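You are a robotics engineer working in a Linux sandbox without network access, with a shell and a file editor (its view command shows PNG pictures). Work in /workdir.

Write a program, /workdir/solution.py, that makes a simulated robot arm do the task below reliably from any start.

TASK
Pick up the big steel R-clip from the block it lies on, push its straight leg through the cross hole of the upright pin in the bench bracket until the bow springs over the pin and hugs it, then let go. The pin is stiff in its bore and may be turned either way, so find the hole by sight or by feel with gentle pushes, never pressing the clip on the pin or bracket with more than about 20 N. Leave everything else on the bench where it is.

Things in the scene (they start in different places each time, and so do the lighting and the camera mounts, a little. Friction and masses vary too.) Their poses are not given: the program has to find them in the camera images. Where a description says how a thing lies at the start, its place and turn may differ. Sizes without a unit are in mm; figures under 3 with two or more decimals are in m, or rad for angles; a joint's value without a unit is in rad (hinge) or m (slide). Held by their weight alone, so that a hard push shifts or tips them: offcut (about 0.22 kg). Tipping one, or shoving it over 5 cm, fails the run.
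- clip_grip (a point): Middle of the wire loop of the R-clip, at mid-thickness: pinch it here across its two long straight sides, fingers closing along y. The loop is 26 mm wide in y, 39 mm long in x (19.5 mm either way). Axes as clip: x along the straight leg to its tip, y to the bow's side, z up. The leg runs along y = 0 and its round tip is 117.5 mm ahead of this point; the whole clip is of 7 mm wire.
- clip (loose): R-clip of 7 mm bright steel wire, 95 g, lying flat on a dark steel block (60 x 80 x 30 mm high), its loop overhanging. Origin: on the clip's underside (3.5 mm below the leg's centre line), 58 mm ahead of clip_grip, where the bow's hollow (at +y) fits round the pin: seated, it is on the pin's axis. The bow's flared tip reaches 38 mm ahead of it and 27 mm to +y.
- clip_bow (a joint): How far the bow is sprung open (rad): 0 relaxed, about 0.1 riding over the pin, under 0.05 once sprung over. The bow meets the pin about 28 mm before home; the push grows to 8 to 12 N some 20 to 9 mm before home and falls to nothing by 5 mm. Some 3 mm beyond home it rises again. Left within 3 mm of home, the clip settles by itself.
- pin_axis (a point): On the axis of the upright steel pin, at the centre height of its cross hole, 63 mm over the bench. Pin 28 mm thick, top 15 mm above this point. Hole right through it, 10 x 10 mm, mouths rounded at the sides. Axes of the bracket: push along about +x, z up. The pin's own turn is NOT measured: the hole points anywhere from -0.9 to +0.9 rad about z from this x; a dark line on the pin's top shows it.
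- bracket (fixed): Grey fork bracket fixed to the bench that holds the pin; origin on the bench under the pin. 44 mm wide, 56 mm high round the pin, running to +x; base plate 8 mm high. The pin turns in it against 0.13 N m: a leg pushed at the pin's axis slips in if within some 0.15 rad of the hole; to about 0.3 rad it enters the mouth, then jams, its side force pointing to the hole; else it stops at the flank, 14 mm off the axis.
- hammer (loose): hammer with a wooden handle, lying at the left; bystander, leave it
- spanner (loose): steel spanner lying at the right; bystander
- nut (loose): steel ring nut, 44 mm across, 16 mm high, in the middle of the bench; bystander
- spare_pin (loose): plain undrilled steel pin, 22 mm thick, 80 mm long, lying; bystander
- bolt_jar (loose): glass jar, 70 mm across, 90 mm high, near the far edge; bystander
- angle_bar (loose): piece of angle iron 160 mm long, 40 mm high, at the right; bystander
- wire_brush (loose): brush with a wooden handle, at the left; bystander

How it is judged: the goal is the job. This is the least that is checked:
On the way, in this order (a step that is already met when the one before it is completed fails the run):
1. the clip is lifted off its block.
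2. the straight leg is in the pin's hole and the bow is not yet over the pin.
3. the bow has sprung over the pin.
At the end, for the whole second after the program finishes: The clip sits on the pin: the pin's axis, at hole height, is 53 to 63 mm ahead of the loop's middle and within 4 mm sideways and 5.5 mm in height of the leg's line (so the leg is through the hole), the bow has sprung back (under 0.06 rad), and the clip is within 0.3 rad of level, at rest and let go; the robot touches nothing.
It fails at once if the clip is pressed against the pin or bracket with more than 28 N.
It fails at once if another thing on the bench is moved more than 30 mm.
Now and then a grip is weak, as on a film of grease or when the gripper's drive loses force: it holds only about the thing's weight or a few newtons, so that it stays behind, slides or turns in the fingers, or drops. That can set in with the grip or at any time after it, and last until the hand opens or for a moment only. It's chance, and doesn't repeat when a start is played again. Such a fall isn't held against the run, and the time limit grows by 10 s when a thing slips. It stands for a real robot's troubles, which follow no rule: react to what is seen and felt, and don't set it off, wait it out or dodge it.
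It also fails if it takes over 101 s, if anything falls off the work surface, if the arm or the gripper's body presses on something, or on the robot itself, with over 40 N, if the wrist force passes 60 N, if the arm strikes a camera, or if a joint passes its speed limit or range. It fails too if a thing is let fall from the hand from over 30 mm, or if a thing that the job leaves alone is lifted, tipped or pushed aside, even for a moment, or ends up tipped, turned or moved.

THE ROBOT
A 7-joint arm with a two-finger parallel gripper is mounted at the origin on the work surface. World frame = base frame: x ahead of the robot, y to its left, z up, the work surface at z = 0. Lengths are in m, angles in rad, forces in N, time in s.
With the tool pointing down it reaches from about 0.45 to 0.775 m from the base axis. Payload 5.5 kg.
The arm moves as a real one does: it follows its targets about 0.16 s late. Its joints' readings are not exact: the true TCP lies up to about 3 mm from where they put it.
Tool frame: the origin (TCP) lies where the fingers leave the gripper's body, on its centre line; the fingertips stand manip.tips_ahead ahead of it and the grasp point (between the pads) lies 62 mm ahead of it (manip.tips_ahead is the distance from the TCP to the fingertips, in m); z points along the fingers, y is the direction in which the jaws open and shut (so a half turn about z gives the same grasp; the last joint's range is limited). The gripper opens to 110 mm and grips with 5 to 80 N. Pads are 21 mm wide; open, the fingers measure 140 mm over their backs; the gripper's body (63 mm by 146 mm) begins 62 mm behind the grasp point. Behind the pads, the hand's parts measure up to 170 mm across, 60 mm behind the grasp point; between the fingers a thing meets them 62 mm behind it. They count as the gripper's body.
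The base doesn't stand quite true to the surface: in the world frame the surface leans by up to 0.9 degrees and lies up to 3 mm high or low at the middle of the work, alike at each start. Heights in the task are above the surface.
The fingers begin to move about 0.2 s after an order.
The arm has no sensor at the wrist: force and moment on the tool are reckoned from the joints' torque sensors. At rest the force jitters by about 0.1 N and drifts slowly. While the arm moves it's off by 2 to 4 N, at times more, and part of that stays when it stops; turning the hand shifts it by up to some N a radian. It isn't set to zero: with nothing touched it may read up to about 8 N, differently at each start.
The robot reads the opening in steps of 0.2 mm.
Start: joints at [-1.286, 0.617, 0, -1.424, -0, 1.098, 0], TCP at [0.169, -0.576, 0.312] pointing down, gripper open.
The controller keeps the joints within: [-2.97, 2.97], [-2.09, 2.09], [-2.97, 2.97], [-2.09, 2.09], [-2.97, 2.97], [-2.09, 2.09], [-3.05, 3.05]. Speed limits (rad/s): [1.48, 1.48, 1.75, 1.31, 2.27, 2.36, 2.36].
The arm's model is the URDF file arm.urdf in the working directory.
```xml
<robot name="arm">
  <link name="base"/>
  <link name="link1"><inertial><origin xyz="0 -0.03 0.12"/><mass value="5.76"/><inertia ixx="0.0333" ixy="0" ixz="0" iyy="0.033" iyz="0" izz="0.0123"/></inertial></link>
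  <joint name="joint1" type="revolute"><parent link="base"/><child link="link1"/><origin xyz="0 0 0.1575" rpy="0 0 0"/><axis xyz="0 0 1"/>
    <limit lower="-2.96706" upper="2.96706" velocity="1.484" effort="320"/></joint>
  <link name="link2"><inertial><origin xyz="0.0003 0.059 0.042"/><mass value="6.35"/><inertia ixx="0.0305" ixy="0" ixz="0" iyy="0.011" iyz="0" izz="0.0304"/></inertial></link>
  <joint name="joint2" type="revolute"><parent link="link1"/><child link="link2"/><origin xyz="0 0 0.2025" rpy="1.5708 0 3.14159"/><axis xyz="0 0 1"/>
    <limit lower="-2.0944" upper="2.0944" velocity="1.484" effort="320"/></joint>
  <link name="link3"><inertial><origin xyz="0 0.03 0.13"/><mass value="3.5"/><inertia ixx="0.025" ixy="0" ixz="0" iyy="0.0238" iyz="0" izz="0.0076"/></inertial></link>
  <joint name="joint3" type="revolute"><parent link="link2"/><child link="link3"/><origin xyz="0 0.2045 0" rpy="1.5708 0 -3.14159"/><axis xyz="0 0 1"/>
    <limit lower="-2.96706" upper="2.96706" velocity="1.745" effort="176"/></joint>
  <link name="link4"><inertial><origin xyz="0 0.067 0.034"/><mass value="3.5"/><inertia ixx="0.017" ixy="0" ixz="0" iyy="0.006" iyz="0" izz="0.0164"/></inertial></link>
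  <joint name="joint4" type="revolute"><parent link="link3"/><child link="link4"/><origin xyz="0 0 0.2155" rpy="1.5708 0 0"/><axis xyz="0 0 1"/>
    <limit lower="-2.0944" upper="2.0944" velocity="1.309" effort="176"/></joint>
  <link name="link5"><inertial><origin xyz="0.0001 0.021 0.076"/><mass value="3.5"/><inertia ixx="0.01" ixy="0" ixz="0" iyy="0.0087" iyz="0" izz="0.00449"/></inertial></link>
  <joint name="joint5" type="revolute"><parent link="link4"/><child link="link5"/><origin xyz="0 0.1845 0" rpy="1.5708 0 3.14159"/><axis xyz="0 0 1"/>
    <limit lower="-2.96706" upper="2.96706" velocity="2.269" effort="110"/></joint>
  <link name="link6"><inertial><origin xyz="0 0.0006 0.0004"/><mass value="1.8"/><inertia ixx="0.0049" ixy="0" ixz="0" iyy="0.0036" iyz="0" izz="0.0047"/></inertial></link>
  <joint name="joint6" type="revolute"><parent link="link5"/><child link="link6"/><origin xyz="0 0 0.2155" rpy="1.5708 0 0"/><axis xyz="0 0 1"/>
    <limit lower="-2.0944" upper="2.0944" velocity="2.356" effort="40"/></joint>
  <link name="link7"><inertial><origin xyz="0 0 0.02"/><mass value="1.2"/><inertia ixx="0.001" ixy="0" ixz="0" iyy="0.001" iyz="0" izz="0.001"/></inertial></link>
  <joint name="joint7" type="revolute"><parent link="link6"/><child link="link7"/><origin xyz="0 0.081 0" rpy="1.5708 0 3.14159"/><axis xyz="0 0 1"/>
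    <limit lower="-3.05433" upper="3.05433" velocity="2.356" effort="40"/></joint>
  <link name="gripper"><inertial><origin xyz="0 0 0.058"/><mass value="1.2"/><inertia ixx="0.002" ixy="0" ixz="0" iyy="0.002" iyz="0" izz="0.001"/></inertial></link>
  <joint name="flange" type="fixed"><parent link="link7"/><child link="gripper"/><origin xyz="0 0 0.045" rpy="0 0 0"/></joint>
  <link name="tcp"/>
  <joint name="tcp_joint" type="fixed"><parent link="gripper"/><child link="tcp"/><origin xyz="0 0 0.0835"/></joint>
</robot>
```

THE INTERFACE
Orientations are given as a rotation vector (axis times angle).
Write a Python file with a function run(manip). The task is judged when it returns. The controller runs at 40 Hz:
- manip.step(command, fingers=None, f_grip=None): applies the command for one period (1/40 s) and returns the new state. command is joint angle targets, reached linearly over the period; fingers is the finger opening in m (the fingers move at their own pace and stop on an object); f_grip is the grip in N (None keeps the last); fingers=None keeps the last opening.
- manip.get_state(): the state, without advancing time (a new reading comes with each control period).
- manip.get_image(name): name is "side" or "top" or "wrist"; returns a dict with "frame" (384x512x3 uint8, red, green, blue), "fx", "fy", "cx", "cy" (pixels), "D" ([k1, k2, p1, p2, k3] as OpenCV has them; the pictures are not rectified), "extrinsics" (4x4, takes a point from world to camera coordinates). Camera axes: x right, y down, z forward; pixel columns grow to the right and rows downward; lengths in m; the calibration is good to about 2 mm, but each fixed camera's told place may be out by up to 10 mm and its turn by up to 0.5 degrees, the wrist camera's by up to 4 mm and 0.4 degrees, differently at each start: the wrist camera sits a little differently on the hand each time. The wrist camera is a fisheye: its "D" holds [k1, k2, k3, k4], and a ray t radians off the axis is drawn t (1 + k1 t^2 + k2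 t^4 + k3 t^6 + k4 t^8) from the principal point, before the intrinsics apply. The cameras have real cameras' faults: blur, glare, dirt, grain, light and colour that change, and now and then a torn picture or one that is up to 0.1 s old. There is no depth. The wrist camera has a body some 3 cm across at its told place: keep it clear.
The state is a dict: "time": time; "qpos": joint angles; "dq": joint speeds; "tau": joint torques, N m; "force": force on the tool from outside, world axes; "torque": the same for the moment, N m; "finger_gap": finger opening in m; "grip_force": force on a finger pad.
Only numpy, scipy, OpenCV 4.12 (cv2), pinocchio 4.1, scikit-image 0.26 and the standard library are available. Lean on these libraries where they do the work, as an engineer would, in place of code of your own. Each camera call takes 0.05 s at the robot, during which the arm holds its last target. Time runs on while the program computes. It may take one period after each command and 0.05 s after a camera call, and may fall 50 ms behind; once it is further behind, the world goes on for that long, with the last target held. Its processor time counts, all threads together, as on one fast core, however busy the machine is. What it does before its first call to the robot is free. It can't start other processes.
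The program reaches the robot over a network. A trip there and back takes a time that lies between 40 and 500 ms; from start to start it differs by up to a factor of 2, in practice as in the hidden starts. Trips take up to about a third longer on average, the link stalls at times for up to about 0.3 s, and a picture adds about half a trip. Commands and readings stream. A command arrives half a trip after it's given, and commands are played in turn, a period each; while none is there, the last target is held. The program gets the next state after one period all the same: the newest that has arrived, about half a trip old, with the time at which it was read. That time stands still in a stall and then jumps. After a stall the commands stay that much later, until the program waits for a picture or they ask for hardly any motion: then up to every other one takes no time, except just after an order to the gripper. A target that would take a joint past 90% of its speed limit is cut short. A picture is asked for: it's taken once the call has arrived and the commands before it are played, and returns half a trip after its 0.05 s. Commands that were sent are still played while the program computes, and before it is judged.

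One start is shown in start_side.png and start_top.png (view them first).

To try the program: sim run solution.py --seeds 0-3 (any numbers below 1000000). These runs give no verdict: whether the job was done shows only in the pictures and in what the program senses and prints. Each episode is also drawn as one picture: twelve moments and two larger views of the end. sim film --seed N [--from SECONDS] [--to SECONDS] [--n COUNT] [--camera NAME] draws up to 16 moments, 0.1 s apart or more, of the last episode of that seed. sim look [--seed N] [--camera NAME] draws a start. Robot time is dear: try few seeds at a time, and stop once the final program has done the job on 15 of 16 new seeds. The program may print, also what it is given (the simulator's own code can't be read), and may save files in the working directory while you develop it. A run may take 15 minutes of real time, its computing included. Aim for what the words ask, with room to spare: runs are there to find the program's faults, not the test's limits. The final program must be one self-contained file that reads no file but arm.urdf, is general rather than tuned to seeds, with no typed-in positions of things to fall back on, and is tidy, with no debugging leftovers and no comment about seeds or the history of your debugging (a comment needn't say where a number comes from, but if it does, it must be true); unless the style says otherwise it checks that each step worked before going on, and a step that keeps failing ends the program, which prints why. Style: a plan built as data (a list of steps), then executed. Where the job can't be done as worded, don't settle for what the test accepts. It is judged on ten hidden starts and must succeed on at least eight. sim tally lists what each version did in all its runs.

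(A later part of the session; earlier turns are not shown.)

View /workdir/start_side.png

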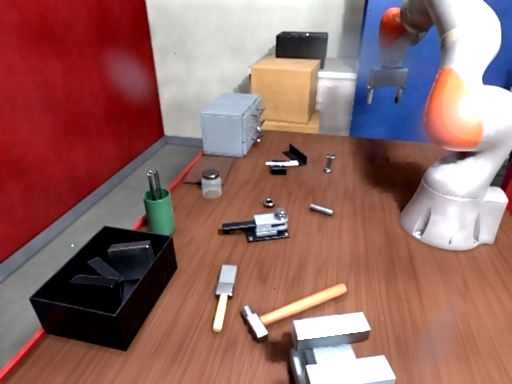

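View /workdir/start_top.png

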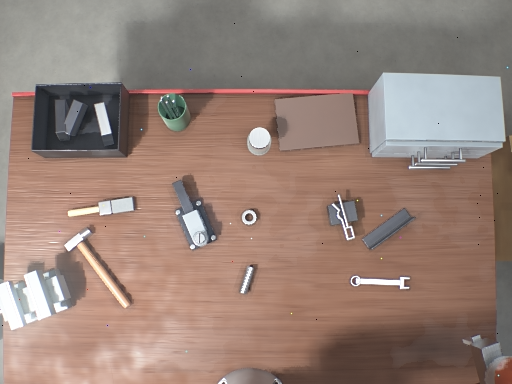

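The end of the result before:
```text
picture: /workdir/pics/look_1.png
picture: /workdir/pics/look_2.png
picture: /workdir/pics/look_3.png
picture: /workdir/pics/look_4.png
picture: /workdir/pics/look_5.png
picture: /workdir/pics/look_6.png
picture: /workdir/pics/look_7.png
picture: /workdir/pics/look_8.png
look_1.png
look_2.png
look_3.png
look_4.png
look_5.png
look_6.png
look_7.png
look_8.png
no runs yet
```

```bash
cd /workdir; python -c "
import cv2,numpy as np
I=[cv2.imread(f'pics/look_{i}.png') for i in range(1,9)]
print([i.shape for i in I])
cv2.imwrite('m.png',np.vstack([np.hstack(I[0:3]),np.hstack(I[3:6])]))
"
```

View /workdir/m.png

View /workdir/pics/look_7.png

```text
[(384, 512, 3), (384, 512, 3), (384, 512, 3), (384, 512, 3), (384, 512, 3), (384, 512, 3), (384, 512, 3), (384, 512, 3)]
```

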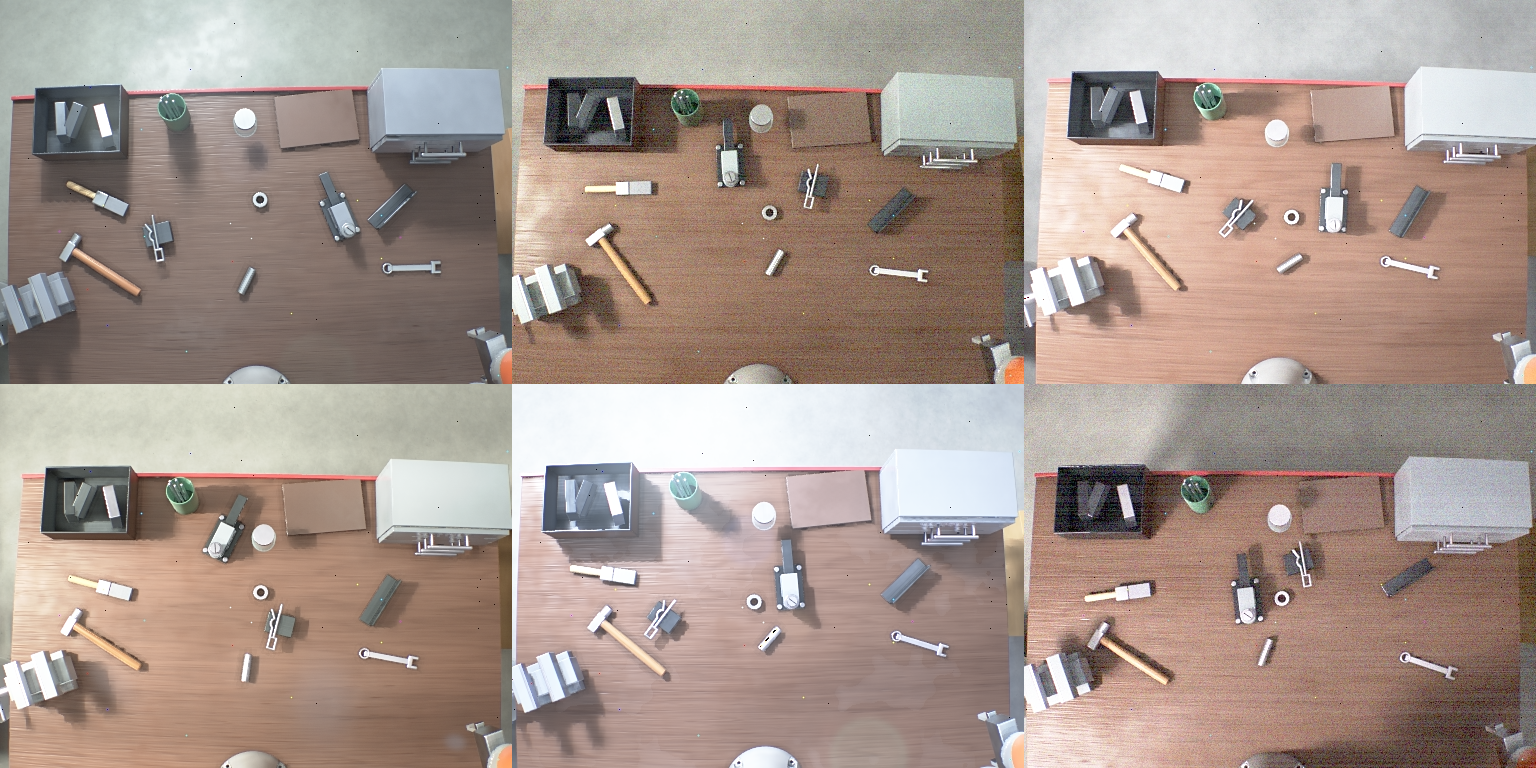

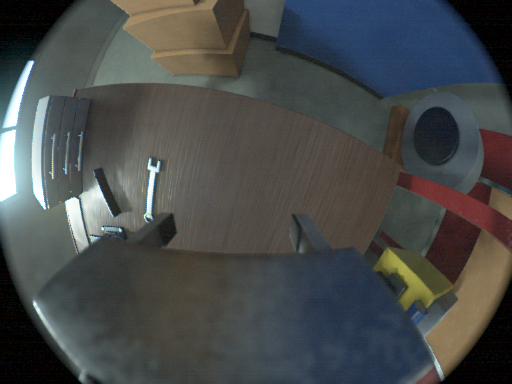

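```bash
cd /workdir; mkdir -p d; cat > p0.py <<'E'
import numpy as np, pickle, time
def run(manip):
    np.set_printoptions(precision=4,suppress=True)
    print(manip.tips_ahead, [a for a in dir(manip) if a[0]!='_'])
    s=manip.get_state(); print(s)
    out={}
    for n in ['top','side','wrist']:
        im=manip.get_image(n); out[n]=im
        print(n,{k:v for k,v in im.items() if k!='frame'}, manip.get_state()['time'])
    q=np.array(s['qpos'])
    for i in range(10):
        s=manip.step(q); print(s['time'],s['force'],s['torque'])
    out['s']=s
    pickle.dump(out,open('d/p0.pkl','wb'))
E
sim run p0.py --seeds 1
```

```text
seed 1: ran (2.07 s)
  peaks (forces smoothed over 0.04 s; joint_speed as a share of its limit): {'wrist_N': 0.03, 'joint_speed': 0.0}
  printed:
    0.074 ['Unreachable', 'get_image', 'get_state', 'step', 'tips_ahead']
    {'time': 0.0, 'qpos': array([-1.286 ,  0.6173,  0.    , -1.4244,  0.    ,  1.0983, -0.    ]), 'dq': array([-0.0006, -0.    ,  0.0009,  0.0007,  0.0006,  0.0012,  0.0003]), 'tau': array([  0.9022, -60.6708,   0.174 ,  23.9115,  -0.4411,   0.5214,
             0.0241]), 'force': array([-0.2067, -3.0586, -0.8203]), 'torque': array([-0.1406, -0.0067,  0.0215]), 'grip_force': 0.0, 'finger_gap': 0.110484}
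    top {'fx': 541.2800000000001, 'fy': 541.2800000000001, 'cx': 250.3, 'cy': 196.78, 'D': array([-0.1741,  0.    ,  0.    ,  0.    ,  0.    ]), 'extrinsics': array([[-0.02  , -0.9998, -0.004 ,  0.0328],
           [-0.9947,  0.0203, -0.1009,  0.6042],
           [ 0.1009,  0.002 , -0.9949,  1.54  ],
           [ 0.    ,  0.    ,  0.    ,  1.    ]])} 0.125
    side {'fx': 341.1413333333333, 'fy': 341.1413333333333, 'cx': 255.5, 'cy': 191.5, 'D': array([-0.05,  0.06,  0.  ,  0.  ,  0.  ]), 'extrinsics': array([[-0.977 , -0.2127, -0.0132,  0.5946],
           [-0.0907,  0.471 , -0.8775,  0.1086],
           [ 0.1929, -0.8561, -0.4795,  1.0789],
           [ 0.    ,  0.    ,  0.    ,  1.    ]])} 0.2833
    wrist {'fx': 170.4, 'fy': 170.48000000000002, 'cx': 255.5, 'cy': 191.5, 'D': array([-0.0129, -0.0052,  0.    ,  0.    ]), 'extrinsics': array([[-0.9595, -0.2816,  0.0022, -0.0229],
           [-0.2712,  0.9263,  0.2617,  0.5444],
           [-0.0758,  0.2505, -0.9651,  0.5354],
           [ 0.    ,  0.    ,  0.    ,  1.    ]])} 0.4417
    0.4667 [-0.2223 -2.9589 -0.7893] [-0.1494  0.0042  0.0178]
    0.4917 [-0.2338 -3.0305 -0.8733] [-0.139   0.0081  0.0266]
    0.5167 [-0.282  -2.9647 -0.8249] [-0.1494  0.0111  0.0147]
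    0.5417 [-0.2108 -2.9798 -0.8446] [-0.154   0.0046  0.0207]
    0.5667 [-0.1951 -2.9799 -0.7917] [-0.157   0.0018  0.0387]
    0.5917 [-0.2461 -3.0469 -0.8447] [-0.1405  0.0154  0.0253]
    0.6167 [-0.1962 -3.0421 -0.8216] [-0.1434  0.0079  0.012 ]
    0.6417 [-0.2105 -3.0135 -0.7979] [-0.1374  0.0025  0.0042]
    0.6667 [-0.2205 -2.9724 -0.8232] [-0.145   0.0087  0.0252]
    0.6917 [-0.205  -3.0436 -0.8376] [-0.1502 -0.0074  0.0321]
seed 1 drawn, picture: /workdir/pics/film_1_1.png
1 run
```

```bash
cd /workdir; cat > t.py <<'E'
import numpy as np,pickle,pinocchio as pin,cv2
np.set_printoptions(precision=4,suppress=True)
o=pickle.load(open('d/p0.pkl','rb'))
m=pin.buildModelFromUrdf('arm.urdf');d=m.createData()
pin.framesForwardKinematics(m,d,o['s']['qpos']);T=d.oMf[m.getFrameId('tcp')].homogeneous
print(T); print(np.linalg.inv(T)@np.linalg.inv(o['wrist']['extrinsics']))
for n in ['top','side']: print(np.linalg.inv(o[n]['extrinsics']))
I=[cv2.imread(f'pics/look_{i}.png')[100:290,110:390] for i in range(1,7)]
I=[cv2.resize(i,None,fx=2.5,fy=2.5,interpolation=cv2.INTER_CUBIC) for i in I]
cv2.imwrite('m.png',np.vstack([np.hstack(I[0:2]),np.hstack(I[2:4]),np.hstack(I[4:6])]))
E
python t.py
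```

View /workdir/m.png

View /workdir/pics/film_1_1.png

```text
[[-0.281   0.9597  0.0004  0.1686]
 [ 0.9597  0.281  -0.0015 -0.5757]
 [-0.0016  0.     -1.      0.3115]
 [ 0.      0.      0.      1.    ]]
[[-0.0006  0.9647  0.2633 -0.0658]
 [-1.     -0.     -0.0023 -0.0217]
 [-0.0022 -0.2633  0.9647 -0.0627]
 [ 0.      0.      0.      1.    ]]
[[-0.02   -0.9947  0.1009  0.4462]
 [-0.9998  0.0203  0.002   0.0175]
 [-0.004  -0.1009 -0.9949  1.5932]
 [ 0.      0.      0.      1.    ]]
[[-0.977  -0.0907  0.1929  0.3827]
 [-0.2127  0.471  -0.8561  0.9989]
 [-0.0132 -0.8775 -0.4795  0.6205]
 [ 0.      0.      0.      1.    ]]
```

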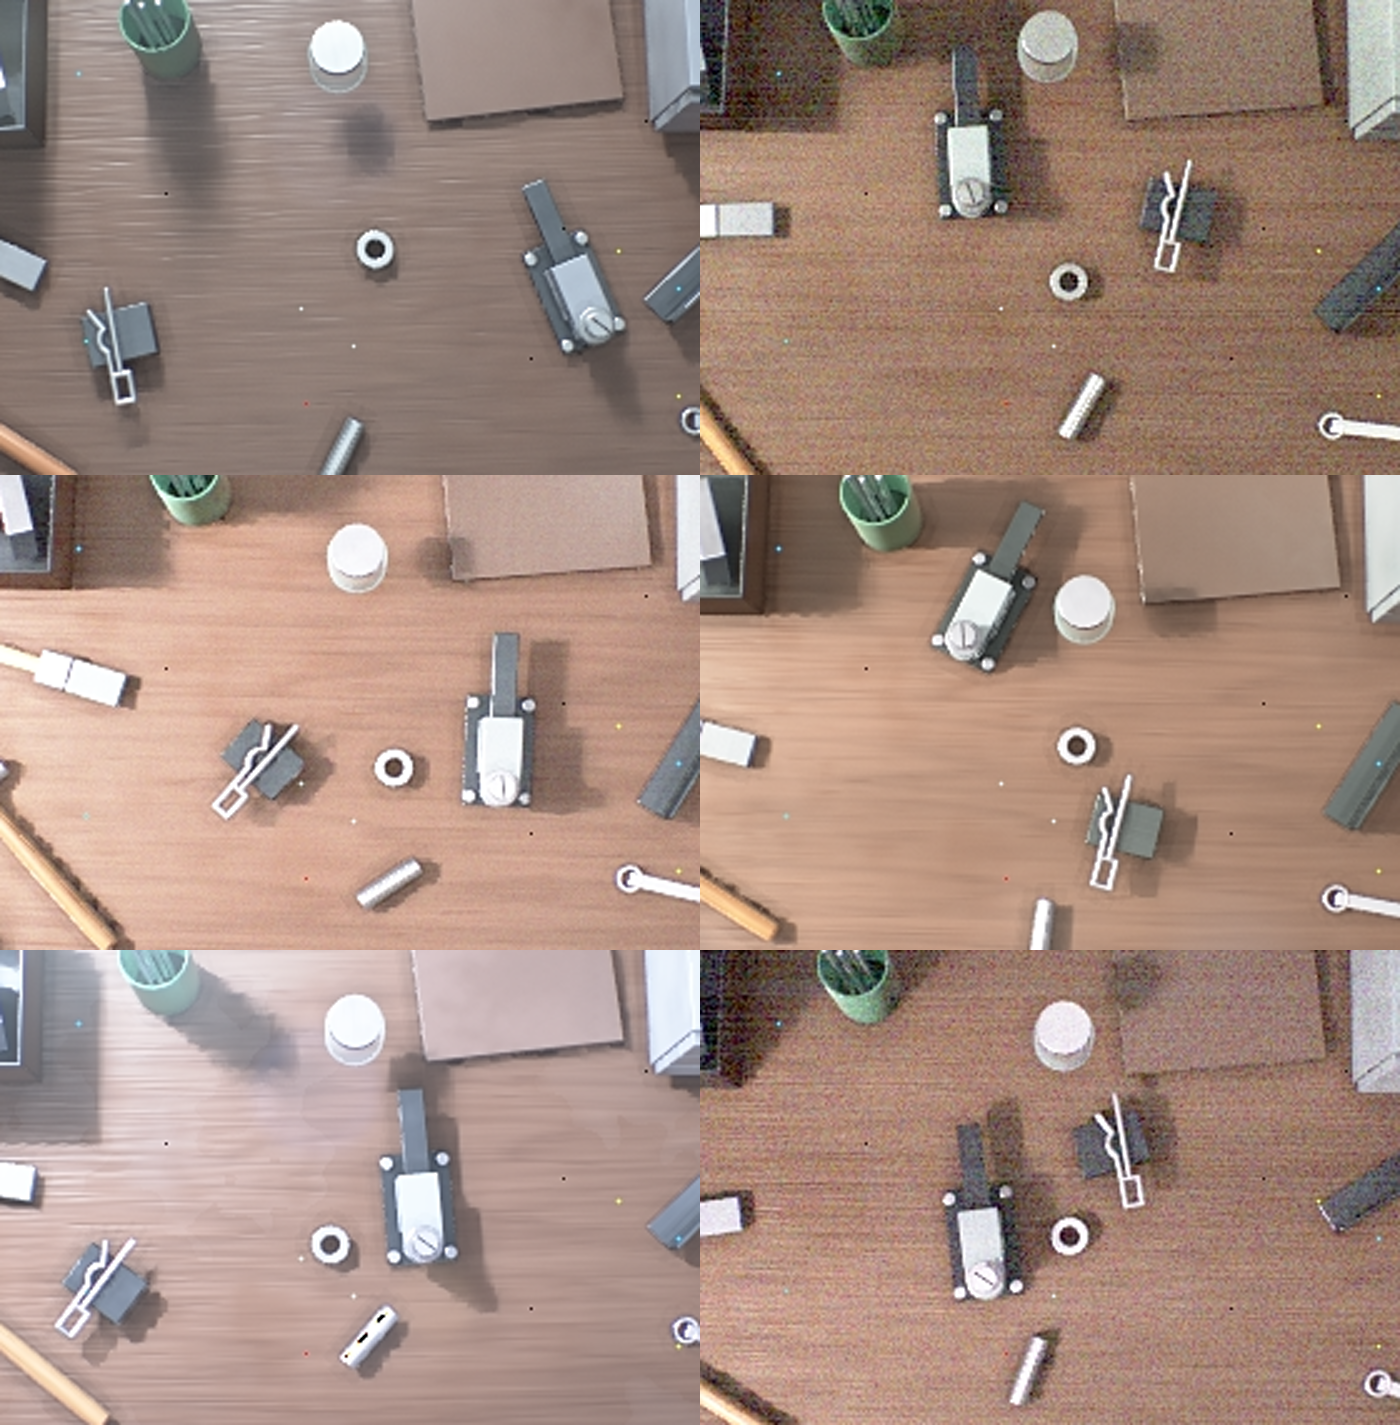

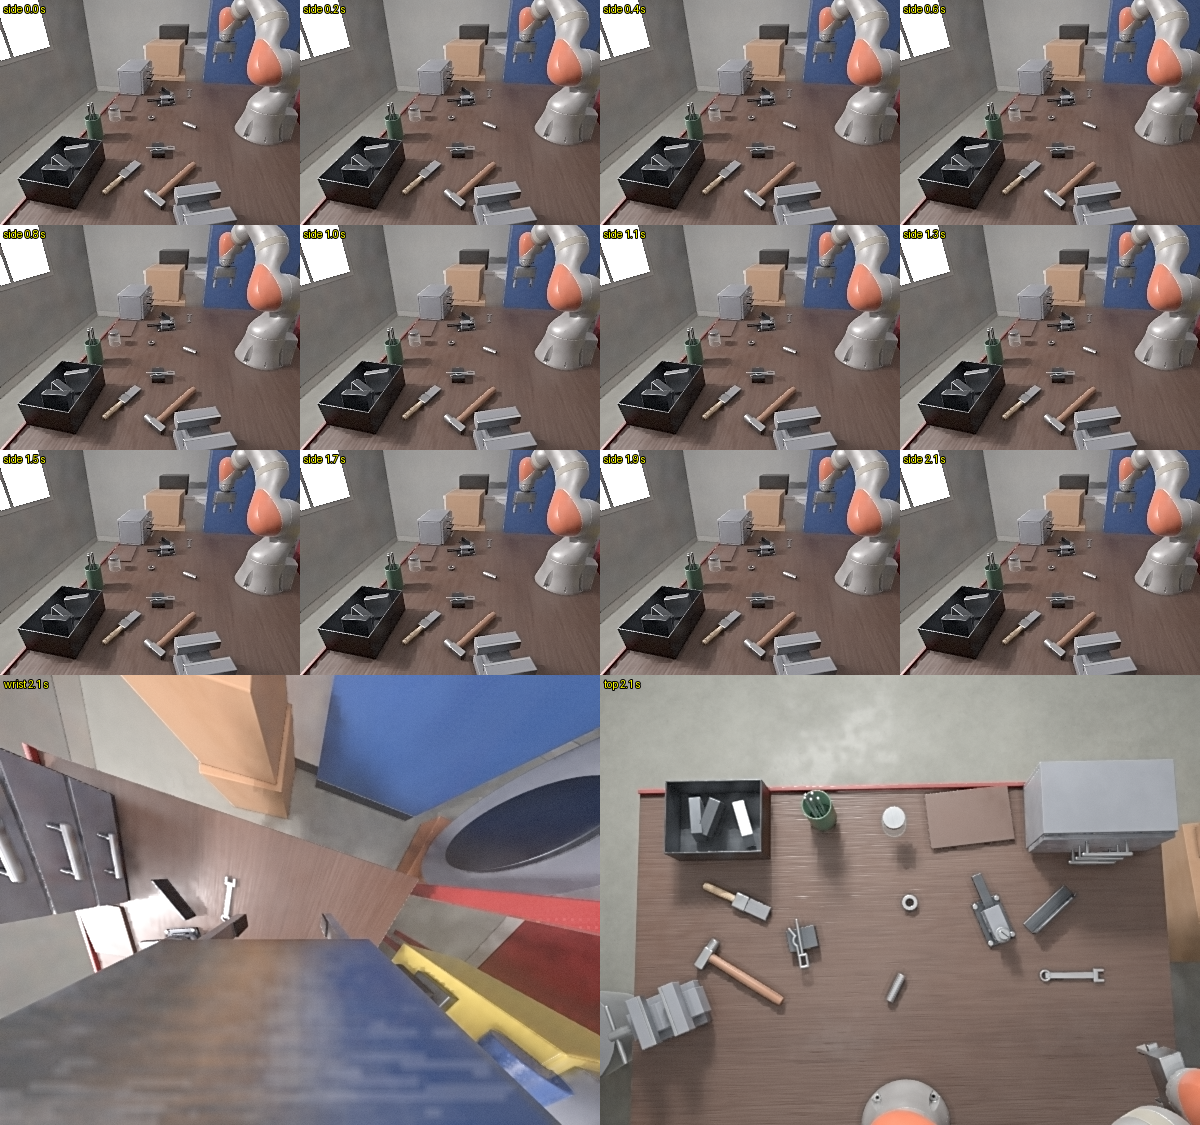

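```bash
cd /workdir; cat > p1.py <<'E'
import numpy as np, pickle, cv2, pinocchio as pin
from scipy.spatial.transform import Rotation as Rot
m=pin.buildModelFromUrdf('arm.urdf');d=m.createData();F=m.getFrameId('tcp')
def fk(q):
    pin.framesForwardKinematics(m,d,np.asarray(q));return d.oMf[F].homogeneous.copy()
def ik(T,q):
    q=q.copy();a=[0,1,3,4,5,6]
    for i in range(30):
        C=fk(q);e=np.r_[T[:3,3]-C[:3,3],pin.log3(T[:3,:3]@C[:3,:3].T)]
        if np.abs(e).max()<1e-6:break
        J=pin.computeFrameJacobian(m,d,q,F,pin.LOCAL_WORLD_ALIGNED)[:,a]
        q[a]+=np.clip(np.linalg.solve(J.T@J+1e-6*np.eye(6),J.T@e),-.3,.3)
    return q
def tool(p,yaw,tilt=0):
    T=np.eye(4);T[:3,:3]=Rot.from_euler('ZY',[yaw,np.pi+tilt]).as_matrix();T[:3,3]=p-T[:3,2]*0.066;return T
def back(im,uv,z):
    K=np.array([[im['fx'],0,im['cx']],[0,im['fy'],im['cy']],[0,0,1]])
    n=cv2.undistortPoints(np.array([[uv]],float),K,im['D'])[0,0];C=np.linalg.inv(im['extrinsics'])
    r=C[:3,:3]@np.r_[n,1];return C[:3,3]+r*(z-C[2,3])/r[2]
def run(manip):
    np.set_printoptions(precision=4,suppress=True)
    S={'q':np.array(manip.get_state()['qpos'])};log=[];ims=[]
    def step(q):
        s=manip.step(q);S['q']=q;log.append((q,s))
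    def go(T):
        q0=S['q'];q1=ik(T,q0)
        if abs(q1[3])>2.07: print('skip');return False
        n=int(40*max(.7,np.abs(q1-q0).max()*2))
        for i in range(1,n+1):
            u=i/n;step(q0+(q1-q0)*u**3*(10-15*u+6*u*u))
        for i in range(20):step(q1)
        return True
    def snap(tag,n='wrist'):
        im=manip.get_image(n);im['tag']=tag;im['s']=manip.get_state();im['T']=fk(im['s']['qpos']);ims.append(im);return im
    top=snap('top','top');snap('side','side')
    g=back(top,(158.8,254.8),.035);t=back(top,(152.8,216),.035);p=back(top,(349.2,230.8),.078);b=back(top,(322.8,174),.04)
    yc=np.arctan2(*(t-g)[1::-1]);yb=np.arctan2(*(b-p)[1::-1]);print(g,t,p,b,yc,yb)
    u=lambda a:np.array([np.cos(a),np.sin(a),0]);Z=np.array([0,0,1.])
    for bk,h,dy,ti in [(.05,.09,0,0),(.05,.025,0,0),(.14,.025,0,0),(.14,.025,.8,0),(.07,.025,.8,0),(.07,.025,-.8,0),(.14,.025,-.8,0),(.14,.0,.35,.3),(.09,.02,.35,.3),(.17,-.01,.35,.5)]:
        if go(tool(p-u(yb+dy)*bk+Z*h,yb+dy,ti)):snap('pin')
    go(tool(p-u(yb)*.1+Z*.1,yb))
    c=g+u(yc)*.058
    for bk,h,dy,ti in [(.08,.1,0,0),(.06,.04,0,0),(.11,.04,0,0.2),(.1,.04,.8,0),(.1,.04,-.8,0),(.058,.03,0,.3),(.058,.003,0,.3)]:
        if go(tool(c-u(yc+dy)*bk+Z*h,yc+dy,ti)):snap('clip')
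    pickle.dump((ims,log),open('d/p1.pkl','wb'))
E
sim run p1.py --seeds 1; python -c "
import pickle,cv2,numpy as np
ims,log=pickle.load(open('d/p1.pkl','rb'))
for tag in ['pin','clip']:
  I=[i['frame'][:300,:,::-1] for i in ims if i['tag']==tag]
  while len(I)%3:I.append(I[0]*0)
  cv2.imwrite(tag+'.png',np.vstack([np.hstack(I[k:k+3]) for k in range(0,len(I),3)]))
"
```

View /workdir/pin.png

View /workdir/clip.png

```text
seed 1: ran (40.03 s, 0.05 s of it while the program computed)
  peaks (forces smoothed over 0.04 s; joint_speed as a share of its limit): {'wrist_N': 2.0, 'joint_speed': 0.53}
  printed:
    [0.4415 0.2878 0.035 ] [0.554  0.3046 0.035 ] [ 0.4981 -0.2557  0.078 ] [ 0.666  -0.1913  0.04  ] 0.14826587168638106 0.36587976131164757
seed 1 drawn, picture: /workdir/pics/film_2_1.png
1 run
```

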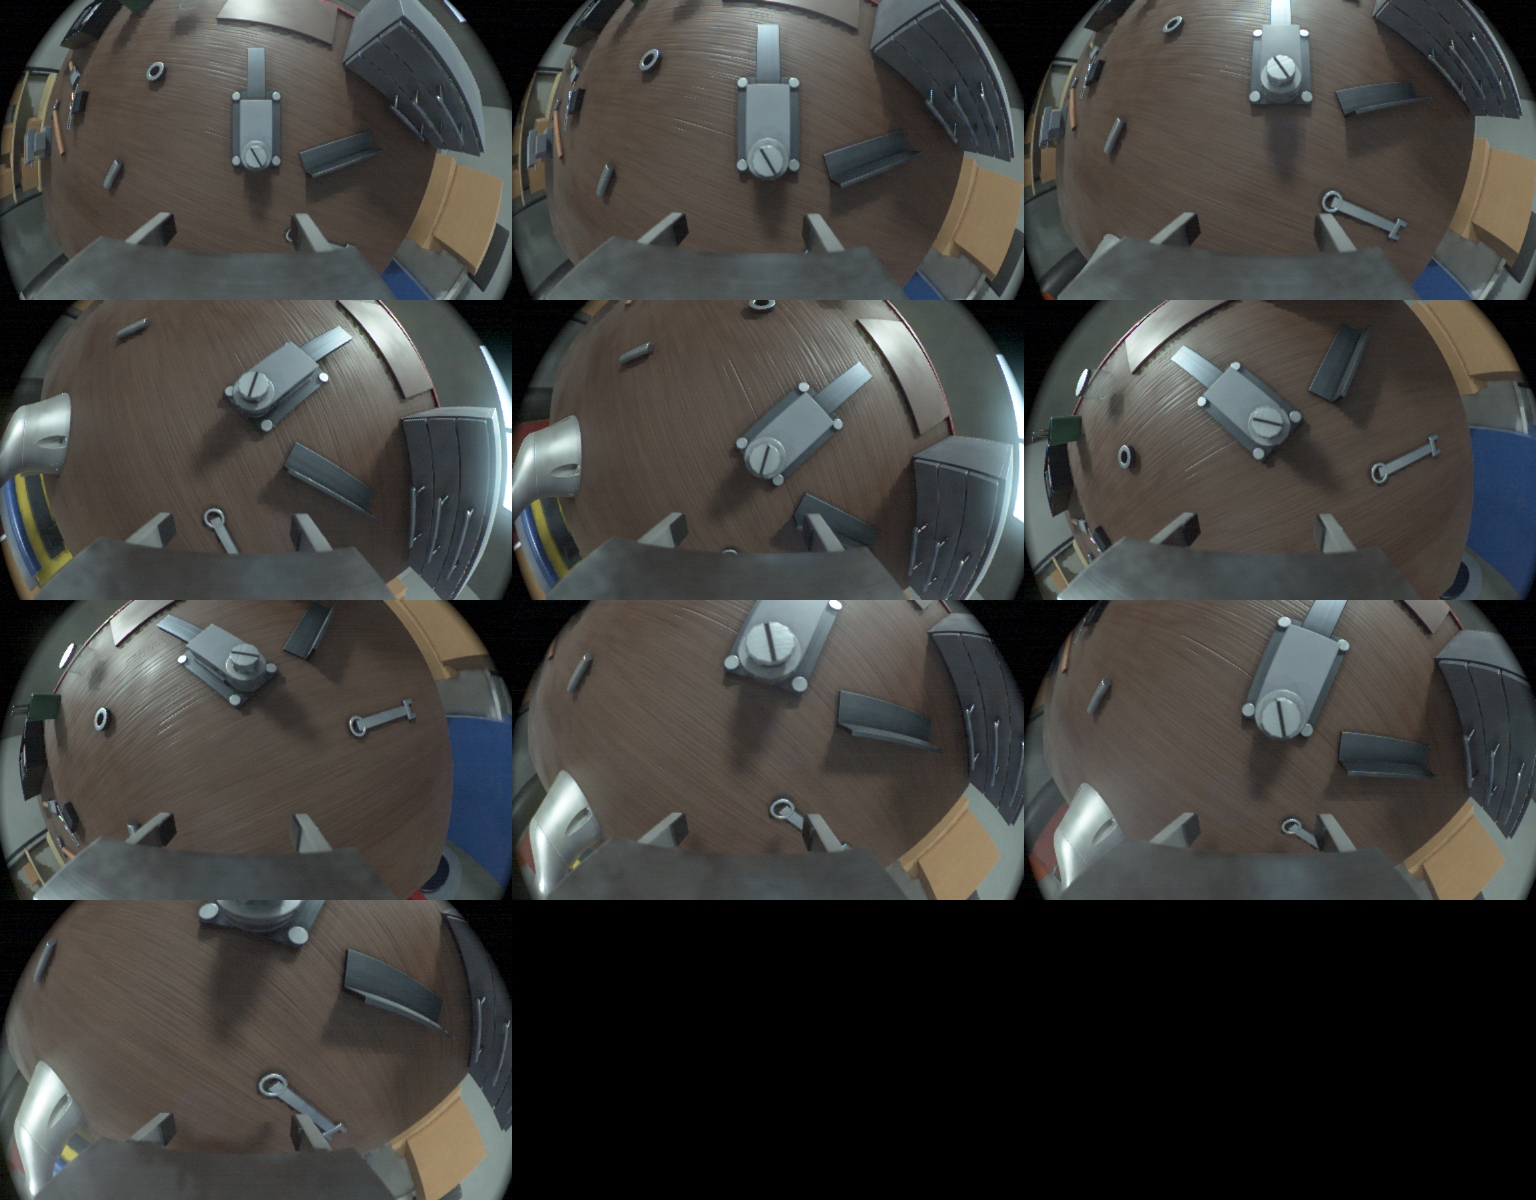

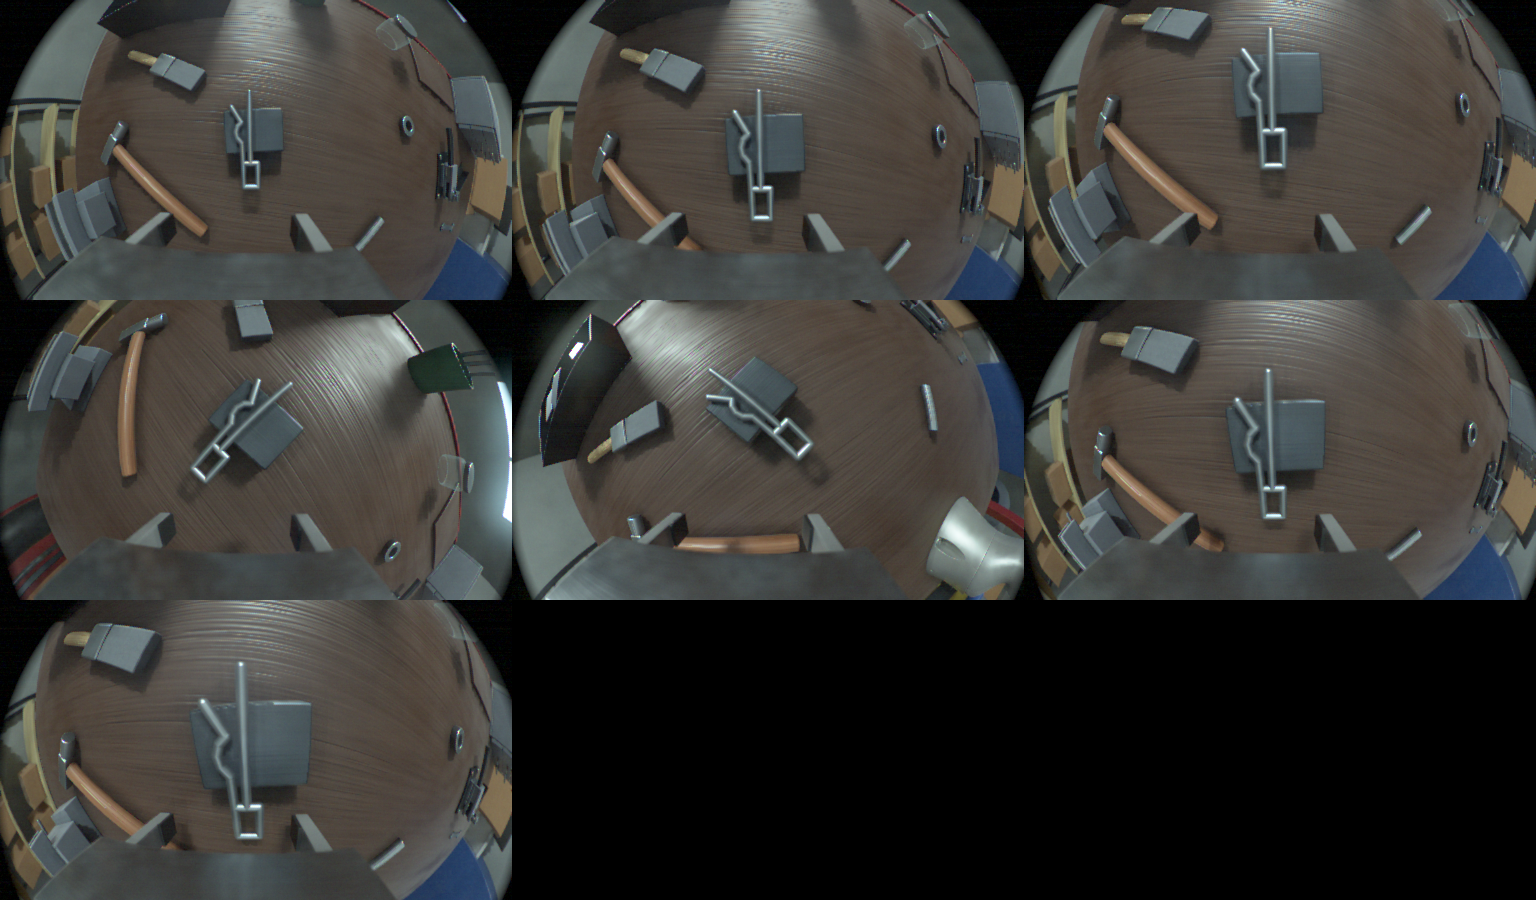

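```bash
cd /workdir; cat > u.py <<'E'
import numpy as np,pickle,cv2
np.set_printoptions(precision=4,suppress=True,linewidth=160)
def proj(im,P):
    E=im['extrinsics'];c=P@E[:3,:3].T+E[:3,3];D=im['D']
    if len(D)==4:
        r=np.hypot(c[...,0],c[...,1])+1e-12;t=np.arctan2(r,c[...,2]);s=t*(1+D[0]*t**2+D[1]*t**4)/r
    else:
        r2=(c[...,0]**2+c[...,1]**2)/c[...,2]**2;s=(1+D[0]*r2+D[1]*r2**2)/c[...,2]
    return np.stack([c[...,0]*s*im['fx']+im['cx'],c[...,1]*s*im['fy']+im['cy']],-1)
def ortho(im,o,yaw,xr,yr,res,grid=True):
    xs=np.arange(xr[0],xr[1],res);ys=np.arange(yr[1],yr[0],-res);X,Y=np.meshgrid(xs,ys)
    c,s=np.cos(yaw),np.sin(yaw);P=np.stack([X*c-Y*s,X*s+Y*c,0*X],-1)/1000+o
    uv=proj(im,P).astype('f4');I=cv2.remap(im['frame'][...,::-1].copy(),uv[...,0],uv[...,1],cv2.INTER_CUBIC)
    if grid:
      for x in range(-200,300,10):
        for y in range(-200,200,10):
            cv2.circle(I,(round((x-xr[0])/res),round((yr[1]-y)/res)),2 if x%50==0 and y%50==0 else 1,(0,0,255),-1)
    return I
E
cat > t.py <<'E'
from u import *
from p1 import fk
ims,log=pickle.load(open('d/p1.pkl','rb'))
C=[i for i in ims if i['tag']=='clip'];P=[i for i in ims if i['tag']=='pin']
I=[ortho(i,np.array([.4415,.2878,.0335]),.148,(-35,135),(-35,45),.22) for i in C[1:]]
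cv2.imwrite('clip.png',np.vstack([np.hstack(I[k:k+2]) for k in (0,2,4)]))
I=[ortho(P[k],np.array([.4981,-.2557,z]),.366,(-50,190),(-50,50),.3) for k,z in [(1,.078),(7,.078),(1,.056),(3,.056),(1,.014),(3,.014),(6,.014),(1,.035)]]
cv2.imwrite('pin.png',np.vstack([np.hstack(I[k:k+2]) for k in (0,2,4,6)]))
for i in P[:3]+C[:2]: print((np.linalg.inv(i['T'])@np.linalg.inv(i['extrinsics']))[:3].ravel())
import matplotlib; matplotlib.use('Agg'); import matplotlib.pyplot as plt
f,a=plt.subplots(3,figsize=(16,10));t=[s['time'] for q,s in log]
a[0].plot(t,[s['force'] for q,s in log]);a[1].plot(t,[s['torque'] for q,s in log]);a[2].plot(t,[1000*(fk(q)-fk(s['qpos']))[:3,3] for q,s in log]);a[2].set_ylim(-2,2);plt.savefig('m.png')
E
python t.py
```

View /workdir/pin.png

View /workdir/clip.png

```text
[-0.0006  0.9647  0.2633 -0.0658 -1.      0.     -0.0023 -0.0217 -0.0022 -0.2633  0.9647 -0.0627]
[-0.0006  0.9647  0.2633 -0.0658 -1.     -0.     -0.0023 -0.0217 -0.0022 -0.2633  0.9647 -0.0627]
[-0.0006  0.9647  0.2633 -0.0658 -1.     -0.     -0.0023 -0.0217 -0.0022 -0.2633  0.9647 -0.0627]
[-0.0006  0.9647  0.2633 -0.0658 -1.     -0.     -0.0023 -0.0217 -0.0022 -0.2633  0.9647 -0.0627]
[-0.0006  0.9647  0.2633 -0.0658 -1.     -0.     -0.0023 -0.0217 -0.0022 -0.2633  0.9647 -0.0627]
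Traceback (most recent call last):
  File "/workdir/t.py", line 10, in <module>
    import matplotlib; matplotlib.use('Agg'); import matplotlib.pyplot as plt
    ^^^^^^^^^^^^^^^^^
ModuleNotFoundError: No module named 'matplotlib'
```

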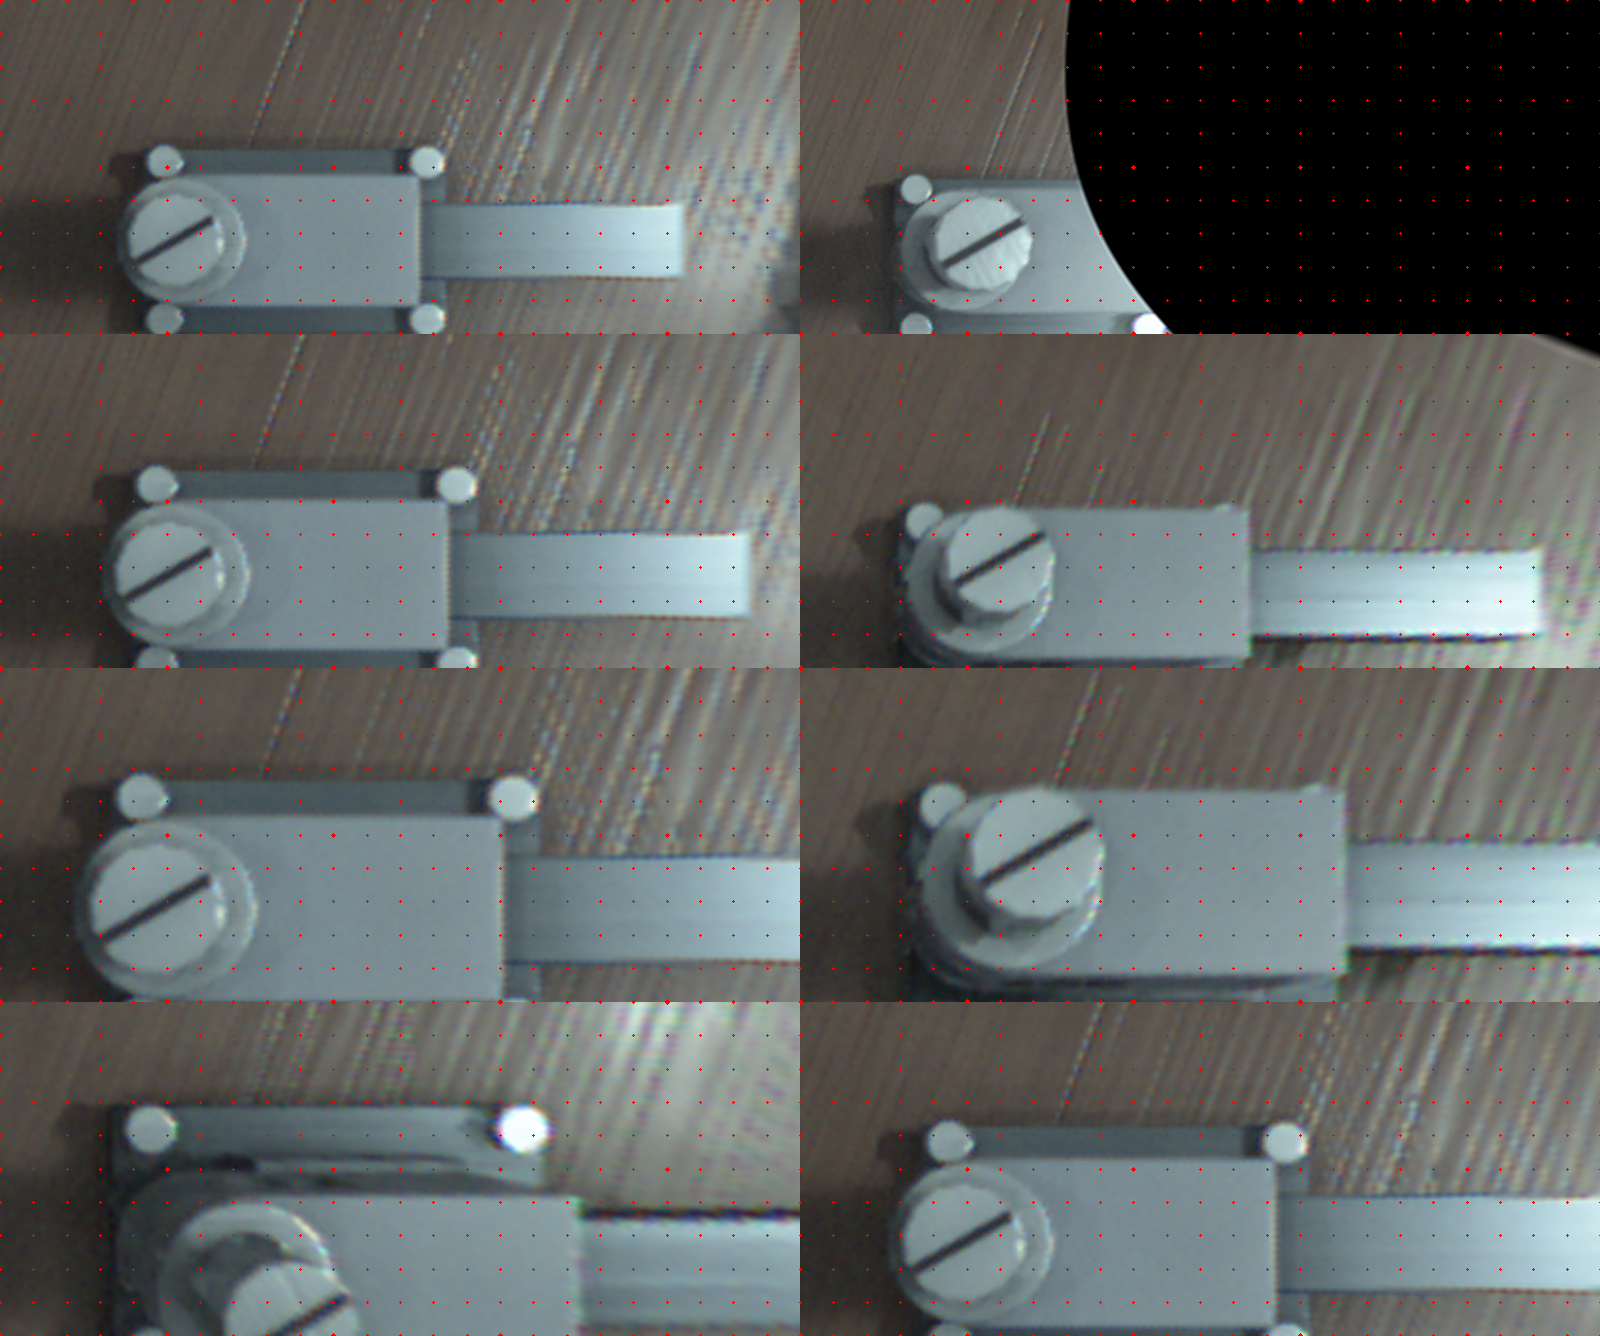

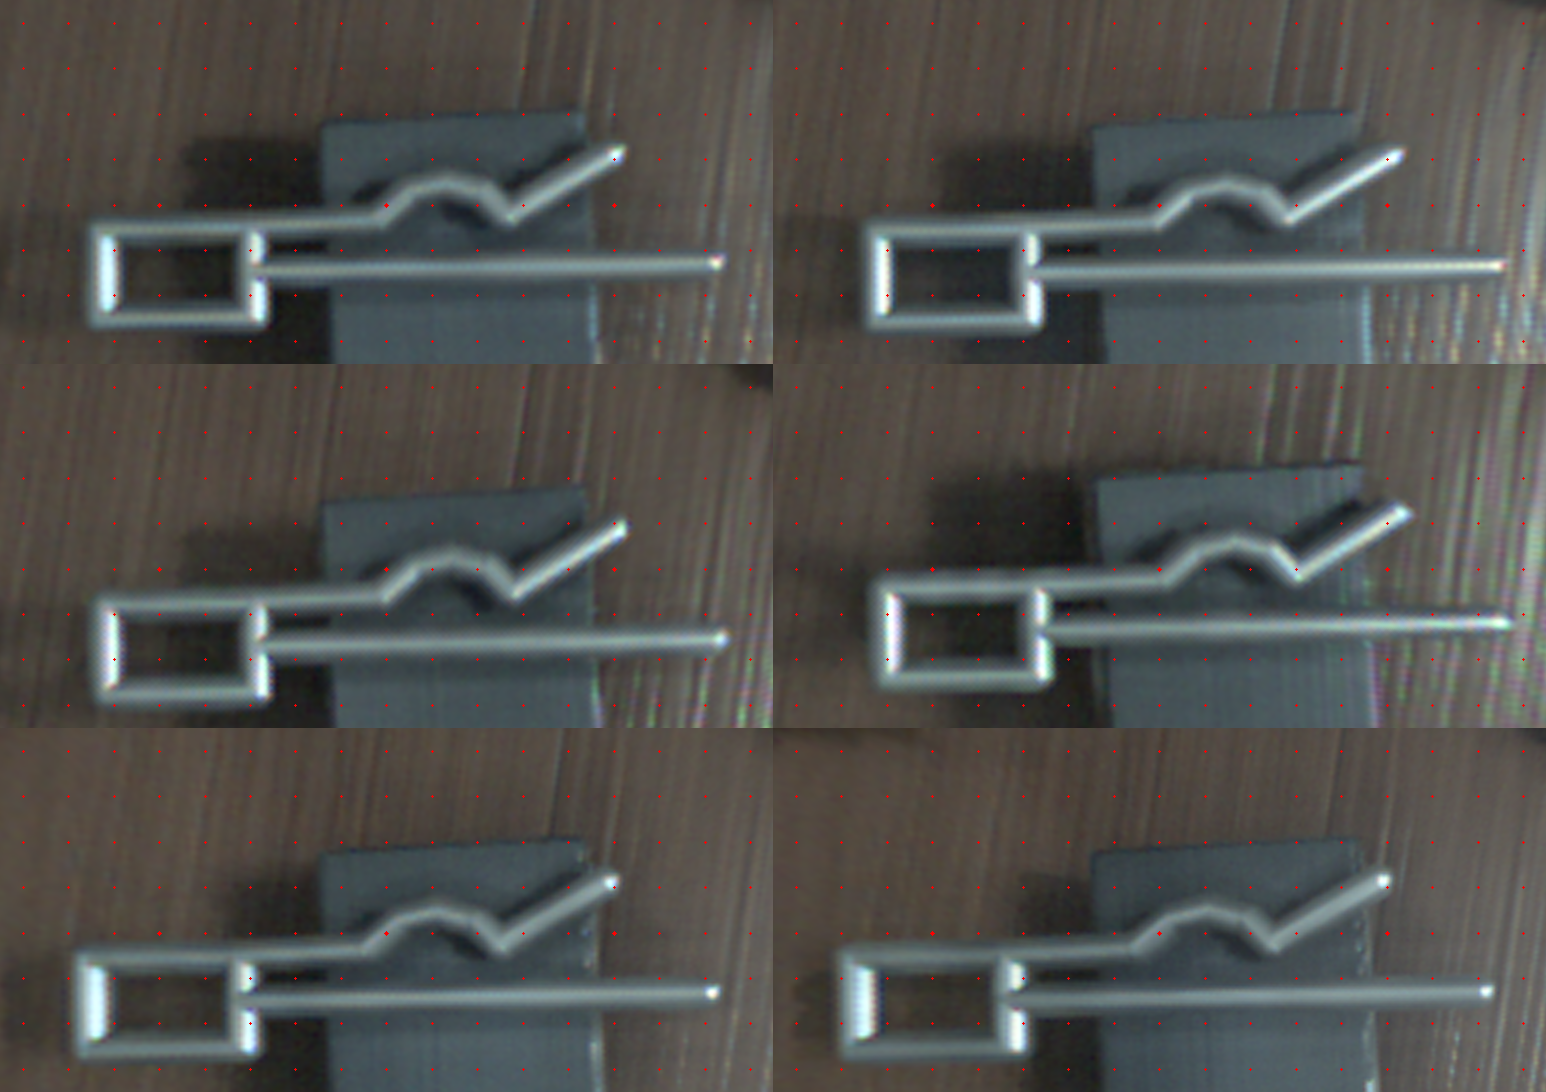

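```bash
cd /workdir; cat >> u.py <<'E'
def plot(t,series,name='m.png',W=1500,H=260):
    t=np.asarray(t,float);out=[]
    for lab,Y,*lim in series:
        Y=np.asarray(Y,float).reshape(len(t),-1);lo,hi=lim if lim else (Y.min(),Y.max()+1e-9)
        I=np.full((H,W,3),255,np.uint8)
        for v in np.linspace(lo,hi,7):
            y=int(H-15-(v-lo)/(hi-lo)*(H-30));cv2.line(I,(60,y),(W,y),(220,)*3);cv2.putText(I,'%.4g'%v,(0,y+4),0,.4,(0,0,0))
        for v in np.linspace(t.min(),t.max(),21):
            x=int(60+(v-t.min())/np.ptp(t)*(W-70));cv2.line(I,(x,0),(x,H),(220,)*3);cv2.putText(I,'%.1f'%v,(x-10,H-2),0,.4,(0,0,0))
        for k in range(Y.shape[1]):
            p=np.c_[60+(t-t.min())/np.ptp(t)*(W-70),H-15-(np.clip(Y[:,k],lo,hi)-lo)/(hi-lo)*(H-30)].astype(np.int32)
            cv2.polylines(I,[p],False,[(0,0,255),(0,160,0),(255,0,0),(0,0,0)][k%4],1,cv2.LINE_AA)
        cv2.putText(I,lab,(70,12),0,.5,(0,0,0));out.append(I)
    cv2.imwrite(name,np.vstack(out))
E
cat > t.py <<'E'
from u import *
from p1 import fk
ims,log=pickle.load(open('d/p1.pkl','rb'))
plot([s['time'] for q,s in log],[('F',[s['force'] for q,s in log]),('M',[s['torque'] for q,s in log]),('err',[1000*(fk(q)-fk(s['qpos']))[:3,3] for q,s in log],-1.5,1.5)])
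E
python t.py; mkdir -p looks; for s in $(seq 1 36); do f=$(sim look --seed $s --camera top | awk '{print $2}'); mv $f looks/$s.png; done
```

View /workdir/m.png

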